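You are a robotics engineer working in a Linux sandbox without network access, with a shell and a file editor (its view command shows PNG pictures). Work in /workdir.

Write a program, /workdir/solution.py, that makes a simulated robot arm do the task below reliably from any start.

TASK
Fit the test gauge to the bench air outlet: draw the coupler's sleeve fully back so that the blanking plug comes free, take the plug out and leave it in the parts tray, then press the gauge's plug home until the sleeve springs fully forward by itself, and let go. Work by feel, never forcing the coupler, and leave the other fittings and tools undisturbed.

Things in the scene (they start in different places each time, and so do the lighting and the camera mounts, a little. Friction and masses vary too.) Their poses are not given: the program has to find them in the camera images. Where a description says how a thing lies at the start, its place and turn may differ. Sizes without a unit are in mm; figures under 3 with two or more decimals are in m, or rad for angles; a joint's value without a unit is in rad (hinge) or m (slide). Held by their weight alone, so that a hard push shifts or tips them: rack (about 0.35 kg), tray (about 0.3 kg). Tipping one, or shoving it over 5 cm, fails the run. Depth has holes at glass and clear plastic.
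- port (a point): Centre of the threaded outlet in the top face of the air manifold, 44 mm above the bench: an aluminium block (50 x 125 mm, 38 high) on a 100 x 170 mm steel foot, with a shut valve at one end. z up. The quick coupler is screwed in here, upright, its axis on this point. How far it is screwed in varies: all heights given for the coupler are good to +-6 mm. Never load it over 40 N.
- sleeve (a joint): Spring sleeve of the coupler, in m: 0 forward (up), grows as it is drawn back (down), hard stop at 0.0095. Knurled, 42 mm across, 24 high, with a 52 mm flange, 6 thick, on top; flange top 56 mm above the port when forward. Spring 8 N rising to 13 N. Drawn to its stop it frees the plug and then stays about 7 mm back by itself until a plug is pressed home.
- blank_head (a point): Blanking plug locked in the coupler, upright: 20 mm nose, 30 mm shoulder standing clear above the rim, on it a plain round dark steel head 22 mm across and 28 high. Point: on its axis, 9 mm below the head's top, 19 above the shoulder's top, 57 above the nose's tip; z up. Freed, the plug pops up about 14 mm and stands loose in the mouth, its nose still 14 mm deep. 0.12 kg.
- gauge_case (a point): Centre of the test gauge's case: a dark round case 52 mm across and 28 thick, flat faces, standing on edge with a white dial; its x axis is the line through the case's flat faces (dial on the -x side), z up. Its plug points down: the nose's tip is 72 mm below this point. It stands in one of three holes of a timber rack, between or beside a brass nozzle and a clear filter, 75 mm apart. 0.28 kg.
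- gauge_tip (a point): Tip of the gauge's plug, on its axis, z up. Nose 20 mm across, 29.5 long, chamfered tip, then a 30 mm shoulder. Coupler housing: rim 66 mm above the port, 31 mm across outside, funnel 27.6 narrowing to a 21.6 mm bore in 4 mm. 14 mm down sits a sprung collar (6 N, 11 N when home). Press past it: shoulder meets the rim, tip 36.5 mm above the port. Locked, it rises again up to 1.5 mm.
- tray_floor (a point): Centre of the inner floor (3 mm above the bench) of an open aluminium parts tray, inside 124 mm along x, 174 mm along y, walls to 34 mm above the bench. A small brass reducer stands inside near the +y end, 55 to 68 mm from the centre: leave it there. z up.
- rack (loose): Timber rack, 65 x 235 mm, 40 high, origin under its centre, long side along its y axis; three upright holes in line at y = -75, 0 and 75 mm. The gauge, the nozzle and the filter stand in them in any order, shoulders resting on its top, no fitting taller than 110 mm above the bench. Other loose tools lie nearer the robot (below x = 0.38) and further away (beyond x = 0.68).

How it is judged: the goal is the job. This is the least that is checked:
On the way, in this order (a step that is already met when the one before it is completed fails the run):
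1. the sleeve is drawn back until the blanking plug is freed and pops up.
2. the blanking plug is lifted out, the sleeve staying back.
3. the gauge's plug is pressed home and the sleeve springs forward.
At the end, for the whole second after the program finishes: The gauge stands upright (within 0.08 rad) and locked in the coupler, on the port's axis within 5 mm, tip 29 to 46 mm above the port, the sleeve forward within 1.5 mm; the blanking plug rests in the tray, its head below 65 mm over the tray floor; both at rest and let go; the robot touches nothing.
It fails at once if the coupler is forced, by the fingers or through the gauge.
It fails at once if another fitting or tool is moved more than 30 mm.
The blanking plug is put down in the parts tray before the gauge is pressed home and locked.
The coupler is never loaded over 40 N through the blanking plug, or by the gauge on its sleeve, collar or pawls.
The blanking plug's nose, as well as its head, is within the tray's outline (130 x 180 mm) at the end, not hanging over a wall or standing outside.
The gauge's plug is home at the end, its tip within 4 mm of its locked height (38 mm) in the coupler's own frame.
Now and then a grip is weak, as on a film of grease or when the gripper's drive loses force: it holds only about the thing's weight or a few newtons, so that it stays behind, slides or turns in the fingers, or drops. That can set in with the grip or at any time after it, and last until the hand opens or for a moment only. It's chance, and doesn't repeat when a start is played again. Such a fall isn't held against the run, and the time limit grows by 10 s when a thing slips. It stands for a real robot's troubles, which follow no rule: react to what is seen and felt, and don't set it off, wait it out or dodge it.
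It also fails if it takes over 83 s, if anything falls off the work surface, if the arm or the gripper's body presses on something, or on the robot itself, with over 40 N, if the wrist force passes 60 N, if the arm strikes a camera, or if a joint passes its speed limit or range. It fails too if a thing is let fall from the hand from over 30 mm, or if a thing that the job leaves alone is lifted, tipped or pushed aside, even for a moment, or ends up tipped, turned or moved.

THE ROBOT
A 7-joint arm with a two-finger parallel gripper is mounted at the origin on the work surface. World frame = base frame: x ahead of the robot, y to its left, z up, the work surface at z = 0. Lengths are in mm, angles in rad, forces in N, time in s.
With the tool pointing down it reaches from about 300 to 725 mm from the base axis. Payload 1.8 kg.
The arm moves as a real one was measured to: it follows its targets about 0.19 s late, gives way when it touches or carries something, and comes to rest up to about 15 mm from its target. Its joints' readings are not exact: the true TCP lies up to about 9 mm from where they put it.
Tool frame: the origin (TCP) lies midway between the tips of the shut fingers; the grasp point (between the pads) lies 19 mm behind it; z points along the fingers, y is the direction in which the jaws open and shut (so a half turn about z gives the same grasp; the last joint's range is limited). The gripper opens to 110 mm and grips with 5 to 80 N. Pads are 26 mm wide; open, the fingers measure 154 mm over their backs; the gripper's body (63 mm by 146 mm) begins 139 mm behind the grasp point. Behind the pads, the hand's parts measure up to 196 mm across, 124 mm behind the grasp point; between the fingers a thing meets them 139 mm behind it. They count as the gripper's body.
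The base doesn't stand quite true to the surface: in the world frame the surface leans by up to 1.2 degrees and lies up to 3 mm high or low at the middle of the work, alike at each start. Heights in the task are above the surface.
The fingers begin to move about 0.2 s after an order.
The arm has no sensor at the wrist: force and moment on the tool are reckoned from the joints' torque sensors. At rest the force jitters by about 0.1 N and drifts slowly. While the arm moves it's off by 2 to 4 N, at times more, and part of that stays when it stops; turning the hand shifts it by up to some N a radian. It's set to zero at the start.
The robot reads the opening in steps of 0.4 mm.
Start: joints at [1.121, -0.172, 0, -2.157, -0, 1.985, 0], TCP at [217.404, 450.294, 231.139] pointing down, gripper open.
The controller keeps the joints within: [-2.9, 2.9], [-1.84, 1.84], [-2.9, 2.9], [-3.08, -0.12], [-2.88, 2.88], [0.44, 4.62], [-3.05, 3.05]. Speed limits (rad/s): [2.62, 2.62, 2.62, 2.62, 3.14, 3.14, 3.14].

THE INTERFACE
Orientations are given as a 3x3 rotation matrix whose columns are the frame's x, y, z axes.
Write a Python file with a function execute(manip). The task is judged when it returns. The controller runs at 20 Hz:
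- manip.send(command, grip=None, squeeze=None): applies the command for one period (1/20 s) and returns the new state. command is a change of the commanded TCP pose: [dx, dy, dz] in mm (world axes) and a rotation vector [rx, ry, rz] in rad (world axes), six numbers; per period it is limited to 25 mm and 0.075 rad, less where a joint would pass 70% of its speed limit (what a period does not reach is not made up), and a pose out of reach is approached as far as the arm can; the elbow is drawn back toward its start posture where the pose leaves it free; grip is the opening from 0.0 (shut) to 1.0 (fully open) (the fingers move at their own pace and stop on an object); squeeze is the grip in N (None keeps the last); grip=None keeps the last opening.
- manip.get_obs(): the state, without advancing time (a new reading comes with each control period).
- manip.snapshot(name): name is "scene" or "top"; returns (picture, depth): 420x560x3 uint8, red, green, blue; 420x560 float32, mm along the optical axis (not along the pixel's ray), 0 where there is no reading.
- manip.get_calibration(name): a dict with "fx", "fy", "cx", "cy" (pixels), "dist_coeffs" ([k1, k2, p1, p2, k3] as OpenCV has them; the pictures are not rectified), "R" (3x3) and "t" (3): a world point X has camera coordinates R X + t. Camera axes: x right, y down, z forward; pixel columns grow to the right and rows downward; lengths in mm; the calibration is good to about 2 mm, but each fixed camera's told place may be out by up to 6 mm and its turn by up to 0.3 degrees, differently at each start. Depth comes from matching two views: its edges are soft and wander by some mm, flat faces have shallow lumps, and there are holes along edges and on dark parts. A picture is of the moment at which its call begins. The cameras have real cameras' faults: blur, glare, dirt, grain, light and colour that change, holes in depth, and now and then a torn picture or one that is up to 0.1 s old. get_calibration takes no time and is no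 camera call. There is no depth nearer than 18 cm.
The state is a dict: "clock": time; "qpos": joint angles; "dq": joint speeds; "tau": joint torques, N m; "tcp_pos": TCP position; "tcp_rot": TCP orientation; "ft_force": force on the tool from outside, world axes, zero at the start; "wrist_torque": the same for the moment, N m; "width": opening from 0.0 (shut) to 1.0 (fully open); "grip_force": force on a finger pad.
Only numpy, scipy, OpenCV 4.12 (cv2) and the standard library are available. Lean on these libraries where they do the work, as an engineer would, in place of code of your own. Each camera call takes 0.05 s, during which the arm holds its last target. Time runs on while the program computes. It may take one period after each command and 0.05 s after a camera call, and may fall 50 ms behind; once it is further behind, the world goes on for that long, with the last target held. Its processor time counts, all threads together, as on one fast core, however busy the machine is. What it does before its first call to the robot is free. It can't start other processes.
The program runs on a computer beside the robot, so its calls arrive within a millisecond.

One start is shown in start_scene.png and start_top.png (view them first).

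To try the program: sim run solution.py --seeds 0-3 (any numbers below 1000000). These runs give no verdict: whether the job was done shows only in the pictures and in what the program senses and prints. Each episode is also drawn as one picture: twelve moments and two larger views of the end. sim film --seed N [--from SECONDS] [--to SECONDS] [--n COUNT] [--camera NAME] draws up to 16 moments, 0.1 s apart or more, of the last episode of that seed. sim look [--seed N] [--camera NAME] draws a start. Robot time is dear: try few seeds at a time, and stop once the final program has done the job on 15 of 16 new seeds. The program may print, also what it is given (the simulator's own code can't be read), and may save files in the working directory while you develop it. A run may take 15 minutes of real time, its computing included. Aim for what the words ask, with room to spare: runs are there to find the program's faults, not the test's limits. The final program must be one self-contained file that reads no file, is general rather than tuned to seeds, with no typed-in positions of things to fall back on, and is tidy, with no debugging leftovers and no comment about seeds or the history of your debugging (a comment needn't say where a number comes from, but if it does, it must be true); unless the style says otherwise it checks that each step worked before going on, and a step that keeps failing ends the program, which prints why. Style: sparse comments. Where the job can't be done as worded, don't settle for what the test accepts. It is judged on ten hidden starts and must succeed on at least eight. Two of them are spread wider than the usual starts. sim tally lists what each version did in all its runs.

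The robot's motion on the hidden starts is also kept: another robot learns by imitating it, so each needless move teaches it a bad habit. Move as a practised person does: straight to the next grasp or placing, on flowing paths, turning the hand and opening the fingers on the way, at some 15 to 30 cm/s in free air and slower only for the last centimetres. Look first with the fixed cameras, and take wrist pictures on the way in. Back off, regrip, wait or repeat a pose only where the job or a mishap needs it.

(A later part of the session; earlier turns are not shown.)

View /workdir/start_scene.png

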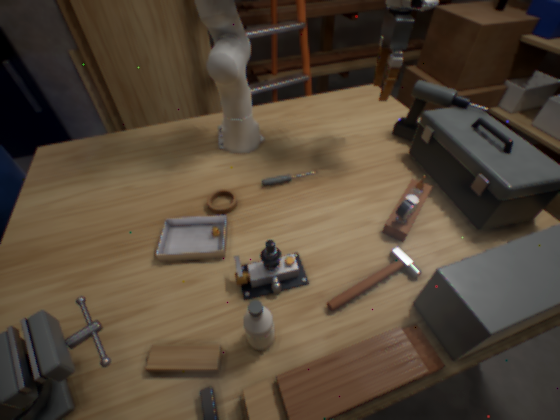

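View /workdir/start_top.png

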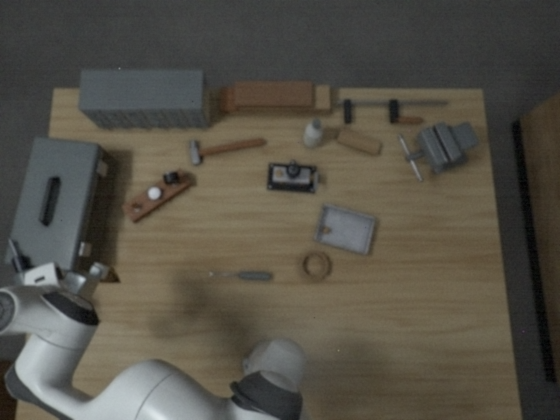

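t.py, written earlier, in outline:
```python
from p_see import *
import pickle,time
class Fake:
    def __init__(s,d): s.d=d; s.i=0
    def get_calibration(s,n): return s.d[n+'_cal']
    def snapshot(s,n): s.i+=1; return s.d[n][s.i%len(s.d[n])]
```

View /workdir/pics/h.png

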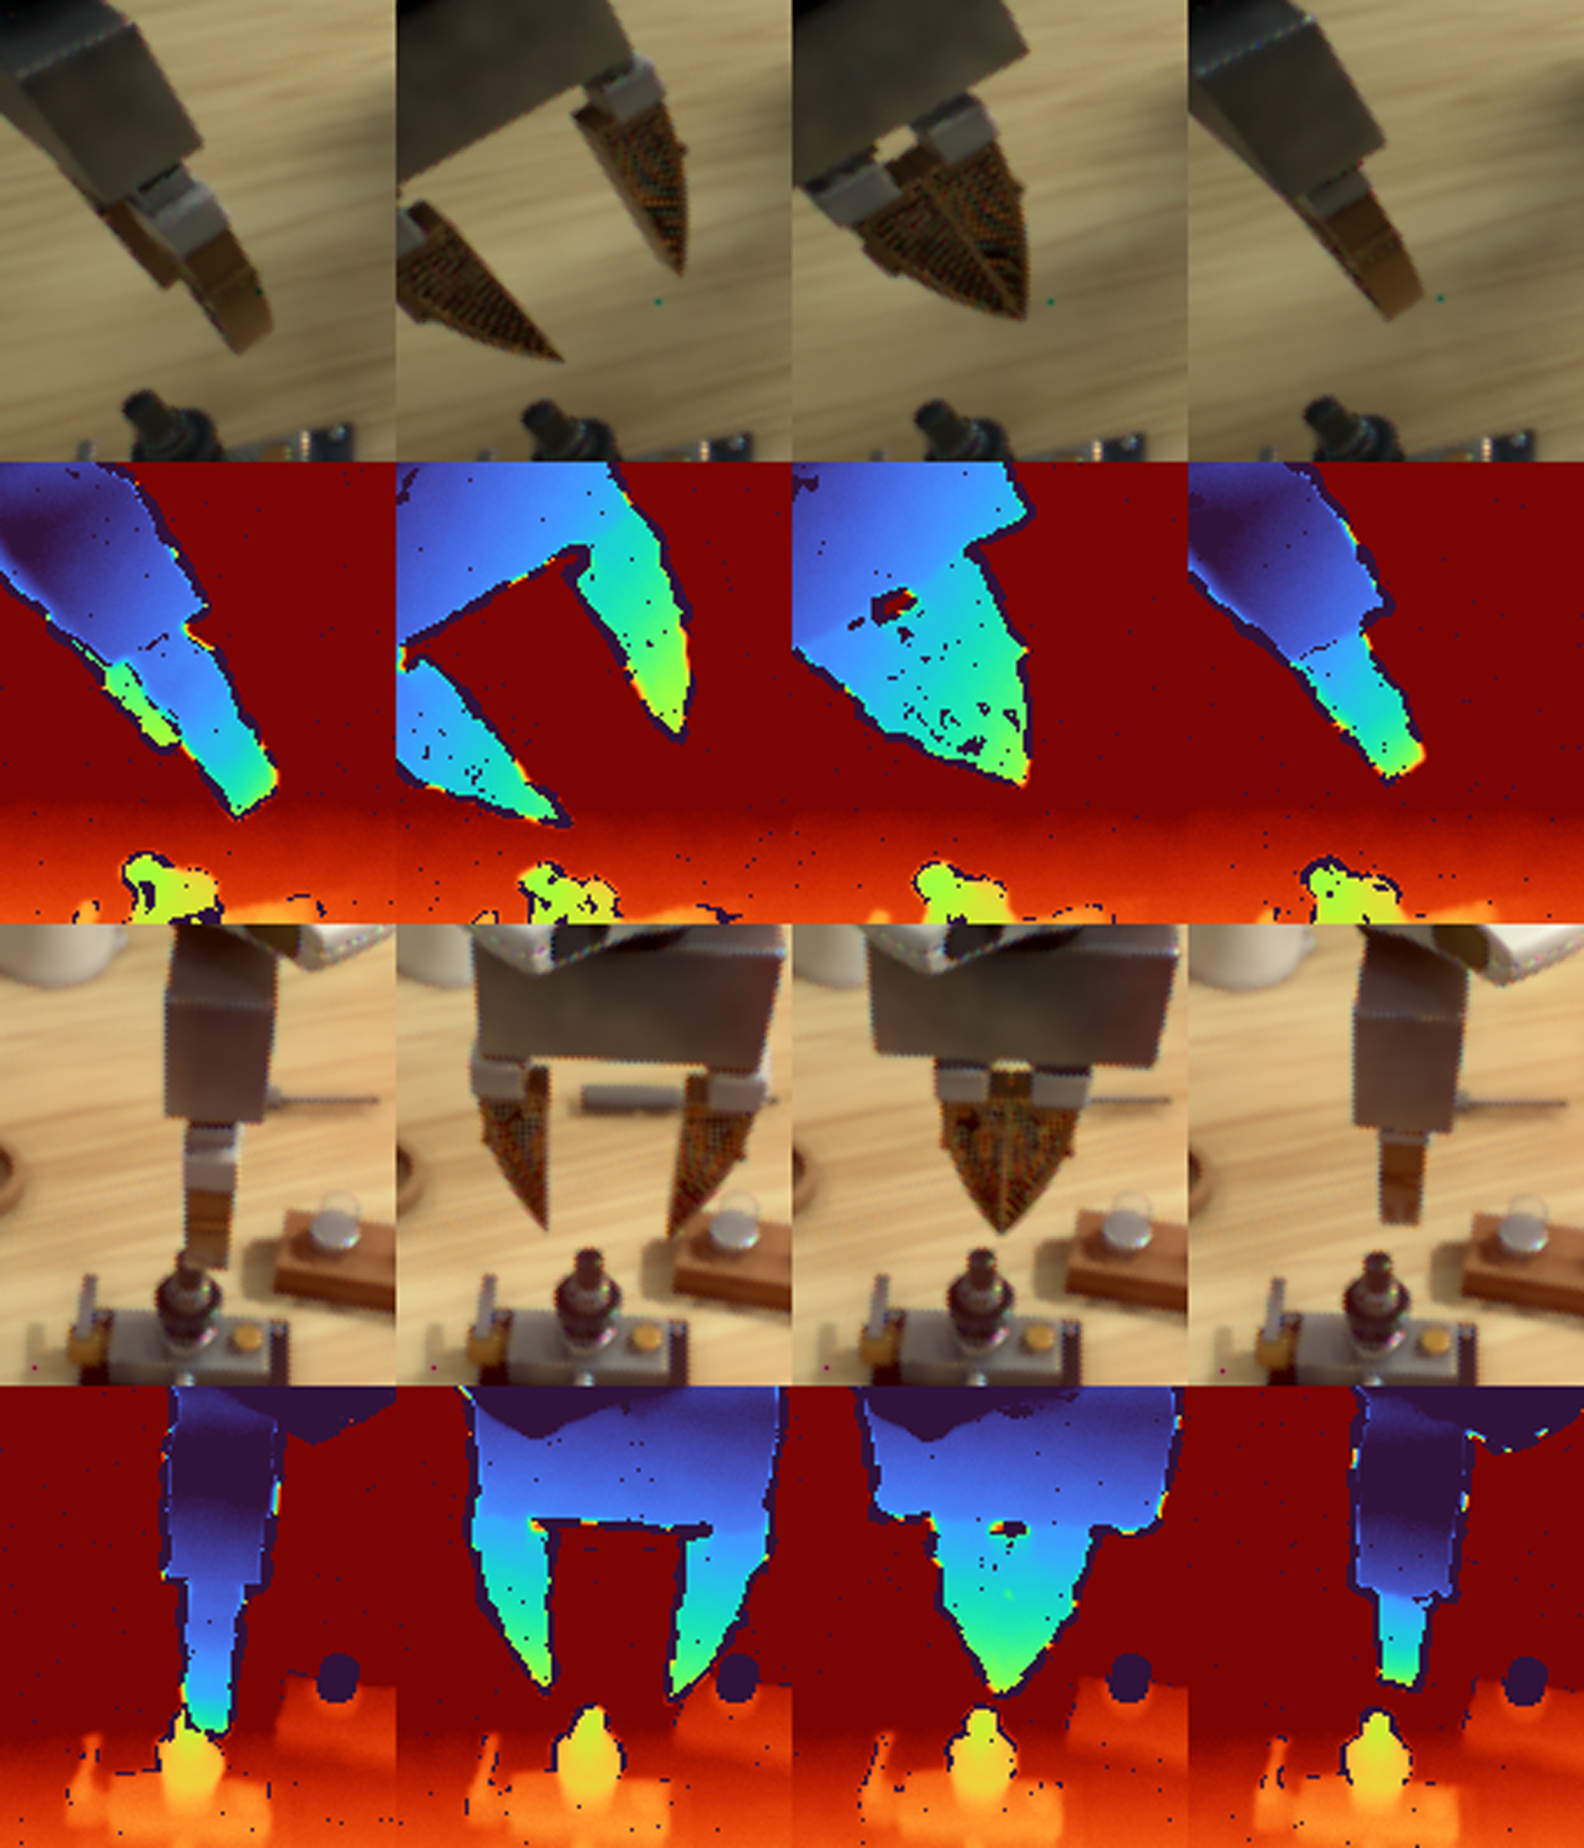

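```bash
cd /workdir; cat > a2.py <<'E'
from t import *
rows=[]
for f in(548,611):
    S=pickle.load(open(f'data/e1_{f}.pkl','rb')); m=Fake(S); sc=Camera(m,'scene'); d=sc.depth(5); sc.level(d); r=[]
    for k in'abcd':
        m.d=dict(S,scene=S[k][0]); P=sc.points(sc.depth(3)).reshape(-1,3); o=S[k][1]
        p=(P-o['tcp_pos'])@o['tcp_rot']; p=p[(abs(p[:,0])<60)&(abs(p[:,1])<110)&(p[:,2]<20)&(p[:,2]>-220)]
        for ax,w in((0,240),(1,480)):
            im=np.zeros((760,w,3),np.uint8)
            for z in range(-220,21,20): cv2.line(im,(0,680+z*3),(w,680+z*3),(60,60,60))
            for z in range(-80,81,20): cv2.line(im,(w//2+z*3,0),(w//2+z*3,760),(60,60,160) if z==0 else (60,60,60))
            for q in p: cv2.circle(im,(int(w/2+q[ax]*3),int(680+q[2]*3)),1,(0,255,0),-1)
            if k!='d': r.append(im)
    rows.append(np.hstack(r))
cv2.imwrite('pics/h.png',np.vstack(rows))
# FK
def fk(q):
    a=[0,0,0,82.5,-82.5,0,88];d=[333,0,316,0,384,0,0];al=np.array([0,-1,1,1,-1,1,1])*np.pi/2
    T=np.eye(4);Z=[];O=[]
    for i in range(7):
        c,s,ca,sa=np.cos(q[i]),np.sin(q[i]),np.cos(al[i]),np.sin(al[i])
        T=T@np.array([[c,-s,0,a[i]],[s*ca,c*ca,-sa,-d[i]*sa],[s*sa,c*sa,ca,d[i]*ca],[0,0,0,1]]);Z.append(T[:3,2]);O.append(T[:3,3])
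    return T,np.array(Z),np.array(O)
for f in(548,611):
  L=pickle.load(open(f'data/e1_{f}.pkl','rb'))['L']
  for o in L[::300]:
    T,Z,O=fk(o['qpos']); print((o['tcp_pos']-T[:3,3])@T[:3,:3], Rotation.from_matrix(T[:3,:3].T@o['tcp_rot']).as_rotvec(),o['qpos'])
  for o in [o for o in L if o['tag'] in('desc','close')][25:45:2]+[o for o in L if o['tag']=='press'][20::6]: print(o['tag'],o['tcp_pos'],o['cp']-o['tcp_pos'],o['ft_force'],o['wrist_torque'],'%.1f %.1f'%(o['width']*110,o['grip_force']))
  T=[o for o in L if o['tag']=='turn']; y=np.array([np.arctan2(o['tcp_rot'][1,1],o['tcp_rot'][0,1]) for o in T]); u=np.array([np.arctan2(o['cR'][1,1],o['cR'][0,1]) for o in T])
  T=[o for o in L if o['tag']=='travel']; y=np.array([o['tcp_pos'][1] for o in T]); u=np.array([o['cp'][1] for o in T])
  A=np.c_[u[2:]-y[1:-1],u[1:-1]-y[1:-1],y[1:-1]-y[:-2],np.ones(len(y)-2)]; c=np.linalg.lstsq(A,y[2:]-y[1:-1],rcond=None)[0]; print(c,(A@c-y[2:]+y[1:-1]).std())
  print([round(o['width']*110,1) for o in L if o['tag']=='shut'][:12],[round(o['width']*110,1) for o in L if o['tag']=='open'][:12])
E
python3 a2.py
```

View /workdir/pics/h.png

```text
[  0.   -0.  348.3] [ 0.  0. -0.] [ 1.12 -0.17  0.   -2.16  0.    1.99  0.  ]
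[  0.    0.  348.3] [-0.  0.  0.] [-0.6   0.31 -0.02 -1.64  0.02  1.93 -2.74]
[  0.    0.  348.3] [-0.  0.  0.] [-0.68  0.52  0.02 -1.5  -0.01  1.99 -2.76]
desc [ 543.28 -423.81  126.69] [ 26.46 -61.09   2.89] [ 3.5   4.9  -0.53] [-0.04 -0.17 -0.38] 76.9 0.0
desc [ 544.28 -424.61  128.04] [ 25.45 -60.28   1.54] [2.56 4.91 1.22] [ 0.1  -0.11 -0.3 ] 76.9 0.0
desc [ 544.63 -424.88  128.51] [ 25.1  -60.01   1.07] [2.59 5.41 0.83] [ 0.09 -0.12 -0.32] 76.9 0.0
close [ 544.64 -424.91  128.53] [ 25.1  -59.98   1.05] [2.39 5.34 0.6 ] [ 0.07 -0.11 -0.3 ] 76.9 0.0
close [ 544.65 -424.89  128.52] [ 25.09 -60.     1.06] [2.39 5.33 0.49] [ 0.08 -0.12 -0.31] 76.9 0.0
close [ 544.65 -424.9   128.52] [ 25.09 -60.     1.06] [2.53 5.46 0.62] [ 0.06 -0.11 -0.33] 51.1 0.0
close [ 543.45 -426.28  128.5 ] [ 26.29 -58.61   1.08] [2.07 5.11 3.05] [-0.48  0.83 -0.52] 19.4 10.2
close [ 542.18 -428.57  128.93] [ 27.55 -56.32   0.65] [1.77 5.78 2.27] [ 0.43  0.36 -0.42] 19.0 10.0
close [ 542.26 -428.46  128.92] [ 27.48 -56.43   0.66] [1.13 6.45 1.9 ] [ 0.39  0.45 -0.38] 19.0 10.0
close [ 542.26 -428.47  128.92] [ 27.48 -56.42   0.65] [1.6  6.17 2.  ] [ 0.39  0.45 -0.41] 19.0 10.0
press [ 542.02 -427.93  119.24] [ 27.71 -56.96  -4.36] [ 0.12  4.29 -0.32] [-0.03 -0.09 -0.1 ] 44.0 0.0
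press [ 542.82 -428.46  115.37] [ 26.92 -56.44  -4.7 ] [ 1.06  4.32 -0.19] [-0.02 -0.11 -0.2 ] 44.0 0.0
press [ 543.28 -428.73  111.25] [ 26.46 -56.16  -4.78] [1.04 4.29 0.77] [ 0.06 -0.09 -0.18] 44.0 0.0
press [ 543.34 -428.71  107.06] [ 26.4  -56.18  -4.78] [0.31 3.43 1.8 ] [ 0.12 -0.05 -0.11] 44.0 0.0
press [ 543.38 -428.67  102.91] [ 26.36 -56.22  -4.83] [0.72 3.26 1.26] [ 0.05 -0.07 -0.13] 44.0 0.0
press [ 543.4  -428.63   98.72] [ 26.34 -56.26  -4.84] [1.   3.36 1.67] [ 0.1  -0.06 -0.15] 44.0 0.0
press [ 543.67 -428.6    97.4 ] [ 26.06 -56.29  -7.72] [-0.17  3.24  3.02] [ 0.08  0.17 -0.12] 44.0 1.4
press [ 543.74 -428.62   96.98] [ 26.   -56.27 -11.5 ] [-0.16  3.73  5.03] [ 0.18  0.35 -0.16] 44.0 2.8
press [ 543.75 -428.6    96.66] [ 25.99 -56.29 -15.38] [-0.63  4.07  7.49] [ 0.31  0.6  -0.18] 44.0 4.1
press [ 543.75 -428.56   95.11] [ 25.99 -56.33 -18.03] [-0.67  3.32  8.91] [ 0.3   0.66 -0.15] 44.0 4.5
press [ 543.75 -428.5    93.22] [ 25.99 -56.39 -20.34] [-0.18  3.31  9.67] [ 0.23  0.73 -0.22] 44.0 4.9
press [ 543.73 -428.48   91.38] [ 26.01 -56.41 -22.7 ] [-0.3   4.4  11.29] [ 0.31  0.78 -0.24] 44.0 5.3
press [ 543.73 -428.48   89.02] [ 26.01 -56.42 -24.54] [-1.31  3.99 11.39] [ 0.28  0.85 -0.17] 44.0 5.7
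press [ 543.73 -428.49   86.57] [ 26.   -56.4  -26.29] [-1.15  4.88 14.11] [ 0.41  1.05 -0.22] 44.0 7.1
press [ 543.74 -428.49   86.41] [ 26.   -56.4  -30.33] [-1.99  5.36 15.93] [ 0.56  1.23 -0.21] 44.0 7.7
press [ 543.74 -428.5    86.19] [ 26.   -56.39 -34.31] [-2.95  6.07 18.43] [ 0.7   1.47 -0.21] 44.0 8.9
press [ 543.74 -428.52   85.98] [ 26.   -56.37 -38.3 ] [-2.9   6.02 20.46] [ 0.79  1.67 -0.23] 44.0 10.0
press [ 543.74 -428.51   85.9 ] [ 25.99 -56.38 -38.22] [-3.19  6.   21.25] [ 0.83  1.76 -0.24] 44.0 10.5
[ 0.19 -0.19  0.79  0.24] 0.6095934300878753
[76.9, 76.9, 76.9, 76.9, 67.9, 51.1, 31.7, 12.7, 4.5, 1.5, 0.4, 0.4] [0.4, 0.4, 0.4, 0.4, 9.7, 26.1, 45.9, 64.6, 72.8, 75.4, 76.5, 76.9]
[ -0.   -0.  348.3] [ 0.  0. -0.] [ 1.12 -0.17 -0.   -2.16 -0.    1.99 -0.  ]
[  0.   -0.  348.3] [0. 0. 0.] [-0.01  0.19 -0.02 -1.81  0.02  1.99 -1.2 ]
[  0.   -0.  348.3] [0. 0. 0.] [-0.06  0.26  0.02 -1.9   0.01  2.14 -1.18]
desc [607.85 -16.45 128.88] [ 4.22 -4.53  2.35] [ 0.89 -1.4   0.47] [-0.02 -0.07 -0.07] 76.9 0.0
desc [607.92 -16.5  128.89] [ 4.14 -4.48  2.33] [ 0.72 -1.49 -0.06] [-0.   -0.01 -0.07] 76.9 0.0
desc [607.96 -16.58 128.91] [ 4.1  -4.4   2.32] [ 0.79 -1.34 -0.35] [ 0.01  0.   -0.06] 76.9 0.0
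close [607.97 -16.7  128.91] [ 4.09 -4.28  2.31] [ 0.64 -1.5  -0.12] [ 0.01 -0.01 -0.09] 76.9 0.0
close [607.96 -16.81 128.9 ] [ 4.11 -4.17  2.33] [ 0.19 -1.44  0.06] [-0.   -0.04 -0.07] 76.9 0.0
close [607.95 -16.86 128.89] [ 4.11 -4.12  2.33] [ 0.38 -1.73  0.2 ] [-0.01 -0.05 -0.1 ] 51.1 0.0
close [607.88 -16.79 128.84] [ 4.19 -4.19  2.39] [-2.59 -0.71  2.93] [ 0.42  0.92 -0.13] 19.4 10.0
close [607.9  -16.16 128.84] [ 4.17 -4.82  2.38] [-1.84 -1.39  2.22] [-0.07  0.86 -0.06] 19.4 10.0
close [607.89 -16.37 128.84] [ 4.17 -4.61  2.38] [-1.8  -1.21  2.49] [ 0.16  0.94 -0.08] 19.4 10.0
close [607.89 -16.34 128.83] [ 4.17 -4.64  2.39] [-1.56 -1.07  2.61] [ 0.09  0.89 -0.08] 19.4 10.0
press [607.32 -17.65 120.34] [ 4.75 -3.33 -3.81] [0.74 0.34 0.09] [-0.06 -0.03  0.07] 44.0 0.0
press [607.36 -17.64 116.23] [ 4.71 -3.34 -3.9 ] [-0.44 -0.38 -0.82] [-0.01 -0.01 -0.03] 44.0 0.0
press [607.35 -17.64 112.04] [ 4.72 -3.34 -3.92] [-0.32 -0.96 -0.64] [ 0.   -0.02 -0.07] 44.0 0.0
press [607.37 -17.63 107.86] [ 4.7  -3.35 -3.94] [-1.4  -0.99  0.44] [-0.02 -0.12 -0.12] 44.0 0.0
press [607.38 -17.62 103.68] [ 4.68 -3.36 -3.96] [-0.46 -0.79  0.85] [-0.06 -0.11 -0.07] 44.0 0.0
press [607.57 -17.63 102.48] [ 4.5  -3.35 -6.96] [-1.87 -1.12  4.16] [-0.07  0.12 -0.14] 44.0 1.4
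press [607.63 -17.63 102.08] [  4.43  -3.35 -10.76] [-2.98 -0.66  6.67] [-0.06  0.4  -0.11] 44.0 2.8
press [608.64 -17.74 101.01] [  3.43  -3.24 -13.88] [-1.85 -1.29  7.76] [-0.1   0.53 -0.06] 44.0 3.9
press [608.61 -17.8  100.07] [  3.46  -3.18 -17.14] [-1.35 -1.32  7.4 ] [ 0.09  0.61 -0.08] 44.0 4.2
press [608.61 -17.78  97.95] [  3.46  -3.21 -19.22] [-0.67 -1.56  8.3 ] [ 0.14  0.75 -0.05] 44.0 4.7
press [608.61 -17.77  95.6 ] [  3.45  -3.22 -21.08] [-2.09 -1.48  8.88] [ 0.17  0.84 -0.09] 44.0 5.2
press [608.63 -17.74  93.08] [  3.44  -3.24 -22.75] [-2.16 -1.75 10.43] [ 0.17  0.91 -0.11] 44.0 5.6
press [608.65 -17.74  91.27] [  3.42  -3.24 -25.15] [-1.59 -1.56 12.85] [ 0.21  1.23 -0.05] 44.0 6.9
press [608.68 -17.74  91.1 ] [  3.39  -3.24 -29.18] [-1.91 -1.42 15.02] [ 0.23  1.5  -0.02] 44.0 7.8
press [608.7  -17.73  90.88] [  3.37  -3.25 -33.15] [-2.12 -1.09 17.56] [0.26 1.79 0.02] 44.0 9.0
press [608.71 -17.73  90.66] [  3.36  -3.25 -37.14] [-3.29 -1.02 19.89] [0.27 2.06 0.02] 44.0 10.3
press [608.72 -17.74  90.44] [  3.35  -3.24 -41.12] [-4.34 -1.41 22.54] [ 0.33  2.32 -0.02] 44.0 11.6
press [608.74 -17.73  90.4 ] [  3.33  -3.25 -41.08] [-4.64 -1.3  23.45] [ 0.33  2.41 -0.01] 44.0 11.9
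[0.01 0.06 0.76 0.17] 0.11513755715561727
[76.9, 76.9, 76.9, 76.9, 67.9, 51.1, 31.7, 12.7, 4.5, 1.5, 0.4, 0.4] [0.4, 0.4, 0.4, 0.4, 9.7, 26.1, 45.9, 64.6, 72.8, 75.4, 76.5, 76.9]
```

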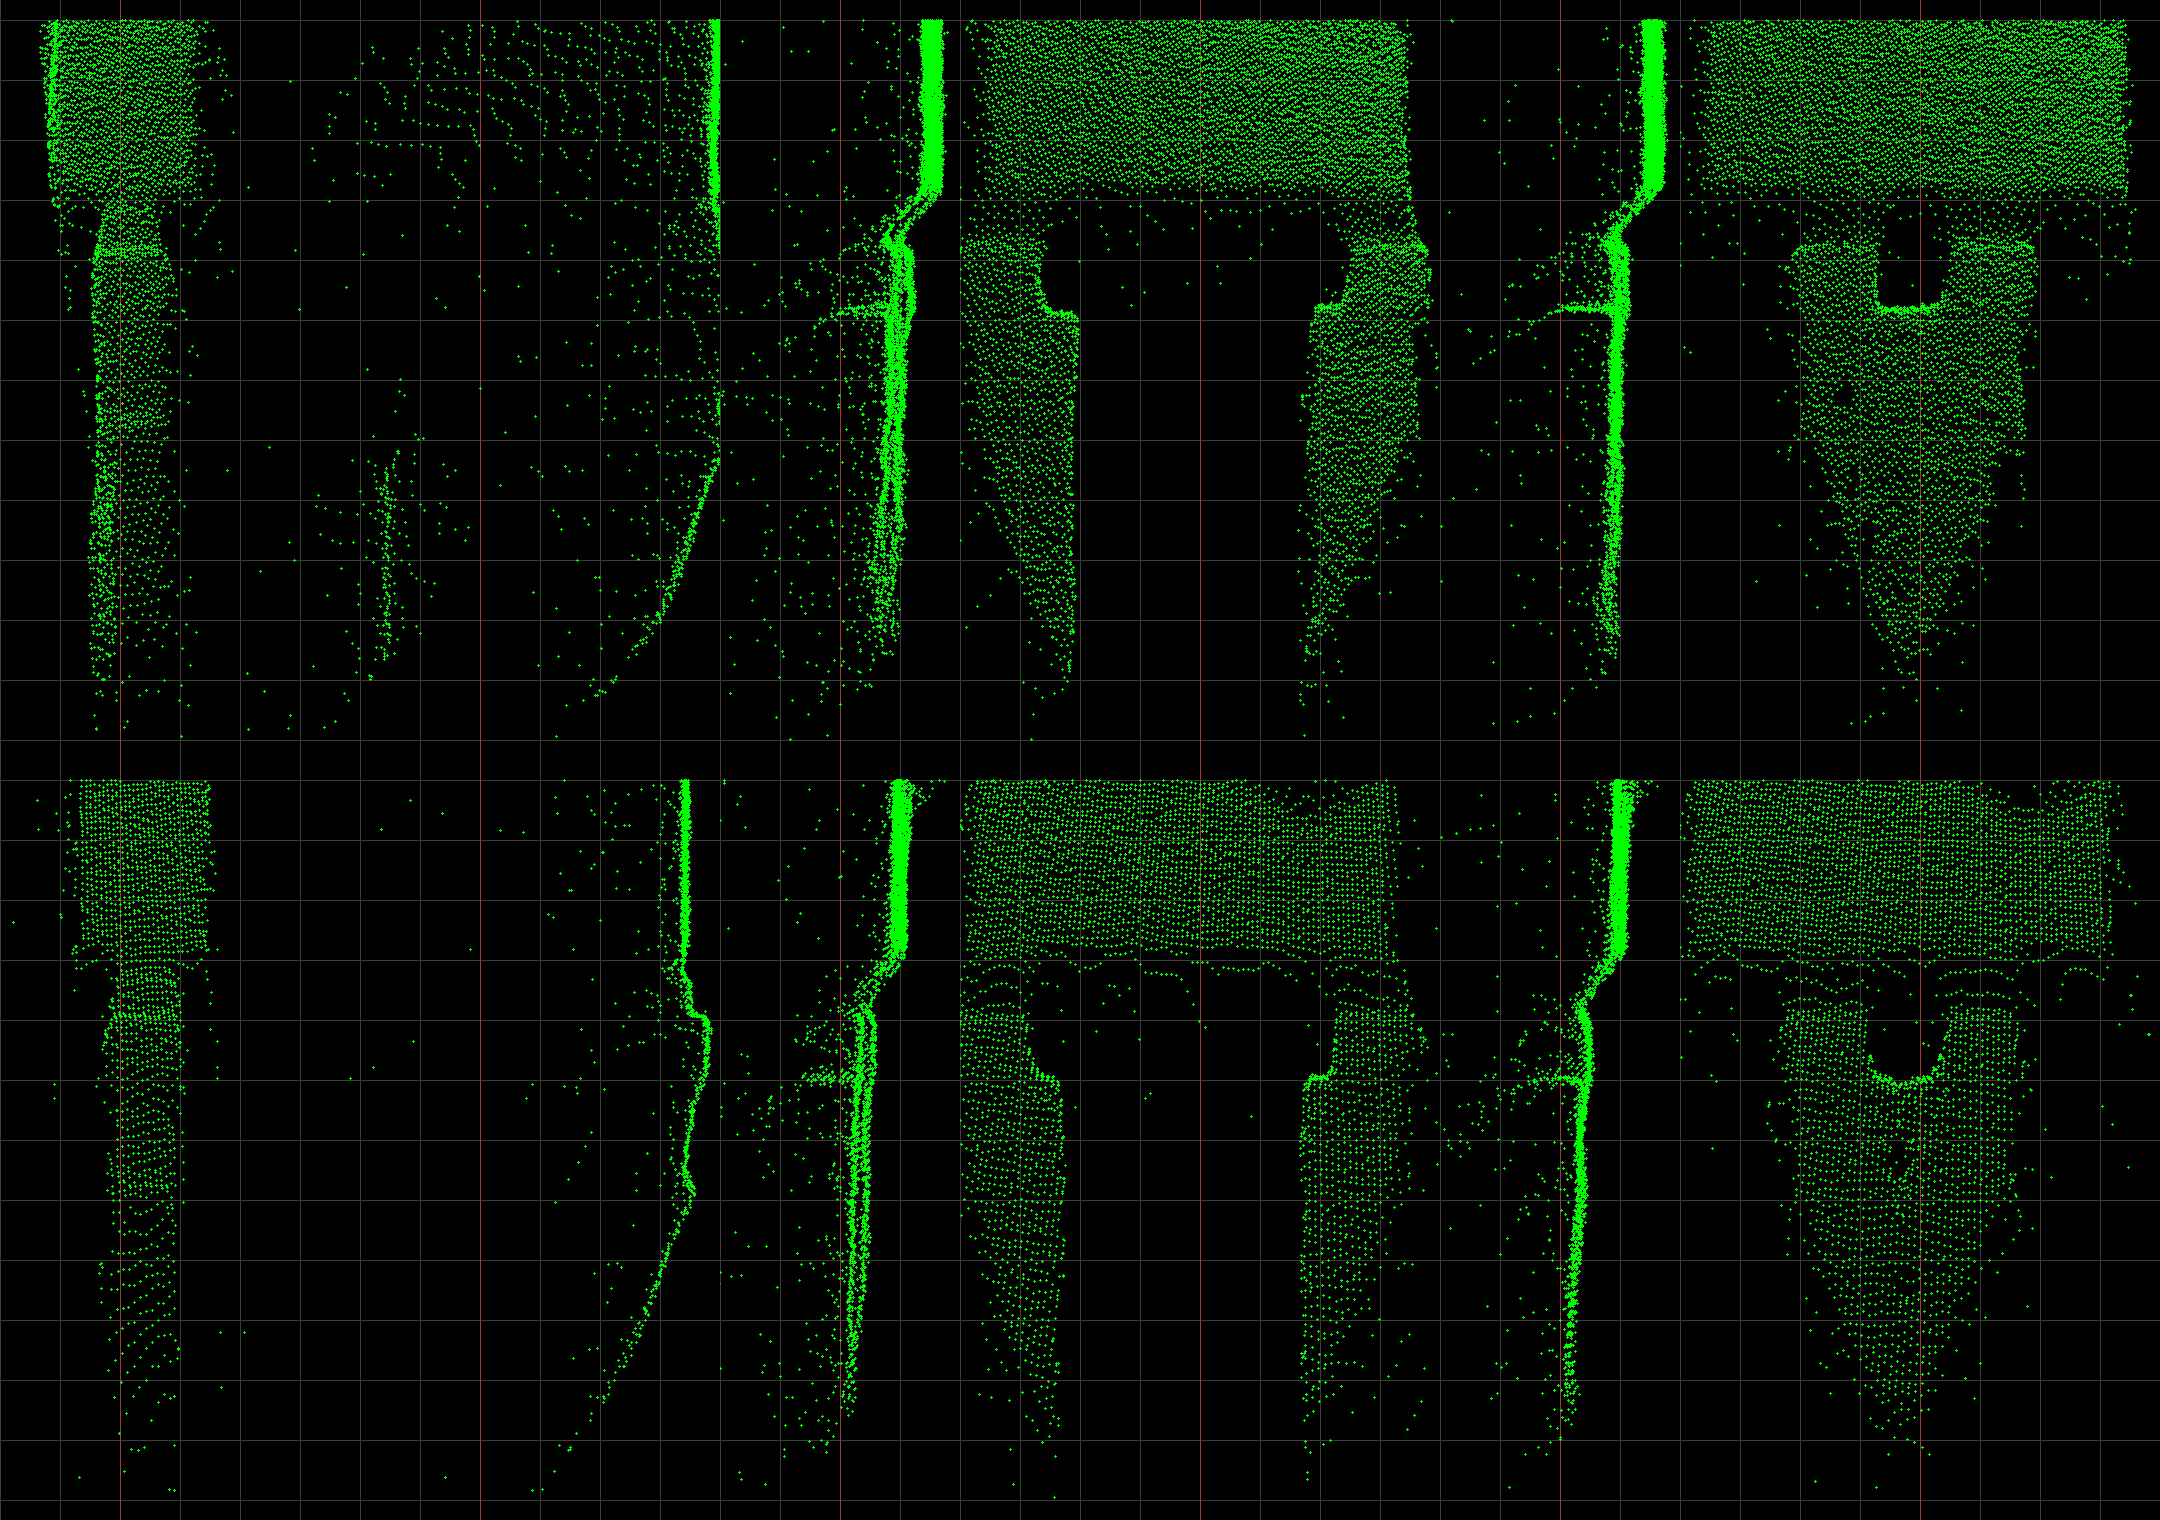

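```bash
cd /workdir; cat > a3.py <<'E'
from t import *
def jac(q):
    a=[0,0,0,82.5,-82.5,0,88];d=[333,0,316,0,384,0,0];al=np.array([0,-1,1,1,-1,1,1])*np.pi/2
    T=np.eye(4);Z=[];O=[]
    for i in range(7):
        c,s,ca,sa=np.cos(q[i]),np.sin(q[i]),np.cos(al[i]),np.sin(al[i])
        T=T@np.array([[c,-s,0,a[i]],[s*ca,c*ca,-sa,-d[i]*sa],[s*sa,c*sa,ca,d[i]*ca],[0,0,0,1]]);Z.append(T[:3,2]);O.append(T[:3,3])
    p=T[:3,3]+348.3*T[:3,2];Z=np.array(Z)
    return np.r_[np.cross(Z,p-np.array(O)).T,Z.T]
def plot(series,name,H=130,W=1900):
    ims=[]
    for lab,ys in series:
        im=np.full((H,W,3),255,np.uint8); lo=min(np.nanmin(y) for y in ys); hi=max(np.nanmax(y) for y in ys)+1e-9
        f=lambda y:(H-5-(y-lo)/(hi-lo)*(H-10))
        if lo<0<hi: cv2.line(im,(0,int(f(0))),(W,int(f(0))),(200,200,200))
        for k in range(0,len(ys[0]),20): x=int(k*W/len(ys[0])); cv2.line(im,(x,0),(x,H),(235,235,235) if k%100 else (170,170,170))
        for y,c in zip(ys,[(0,0,220),(0,160,0),(220,0,0),(0,0,0)]): cv2.polylines(im,[np.c_[np.arange(len(y))*W/len(y),f(np.array(y))].astype(np.int32)],False,c)
        cv2.putText(im,f'{lab} [{lo:.1f},{hi:.1f}]',(3,14),0,.5,(0,0,0)); im[-1]=0; ims.append(im)
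    cv2.imwrite(name,np.vstack(ims))
if __name__=="__main__":
  out=[]
  for f in(611,548):
    L=pickle.load(open(f'data/e1_{f}.pkl','rb'))['L']
    if f==548:
        pass
    E=[];Q=[];T=[]
    for o in L:
        cp=o['cp']-([25,-56,0] if f==548 else np.zeros(3))
        J=jac(o['qpos']); e=np.r_[cp-o['tcp_pos'],Rotation.from_matrix(o['cR']@o['tcp_rot'].T).as_rotvec()]
        E.append(np.linalg.pinv(J)@e*1000); Q.append(o['dq']*1000);T.append(J.T@np.r_[o['ft_force'],o['wrist_torque']*1000+np.cross(-348*o['tcp_rot'][:,2],o['ft_force'])]/1000)
    E=np.array(E)[80:];Q=np.array(Q)[80:];T=np.array(T)[80:]
    out+=[(f'{f} j{i+1}',[np.clip(E[:,i]-0.17*Q[:,i],-30,30),np.clip(Q[:,i]/3,-10,10)]) for i in range(7)]
    k=[i for i,o in enumerate(L[80:]) if o['tag']=='press']; print((T[k[-1]]-T[k[-30]])/(E[k[-1]]-E[k[-30]])*-1000, E[k[-1]]-E[k[-30]])
  plot(out,'pics/h.png')
E
python3 a3.py
```

View /workdir/pics/h.png

```text
[170.16 262.26 133.15 293.97 225.05   7.08 -15.33] [ 0.16 18.15 -0.19 -8.45 -0.29 25.18  0.33]
[-1872.46   399.8    716.41   315.41  -216.37     6.25  -154.27] [ 0.09 14.32 -0.16 -9.5  -0.33 23.    0.26]
```

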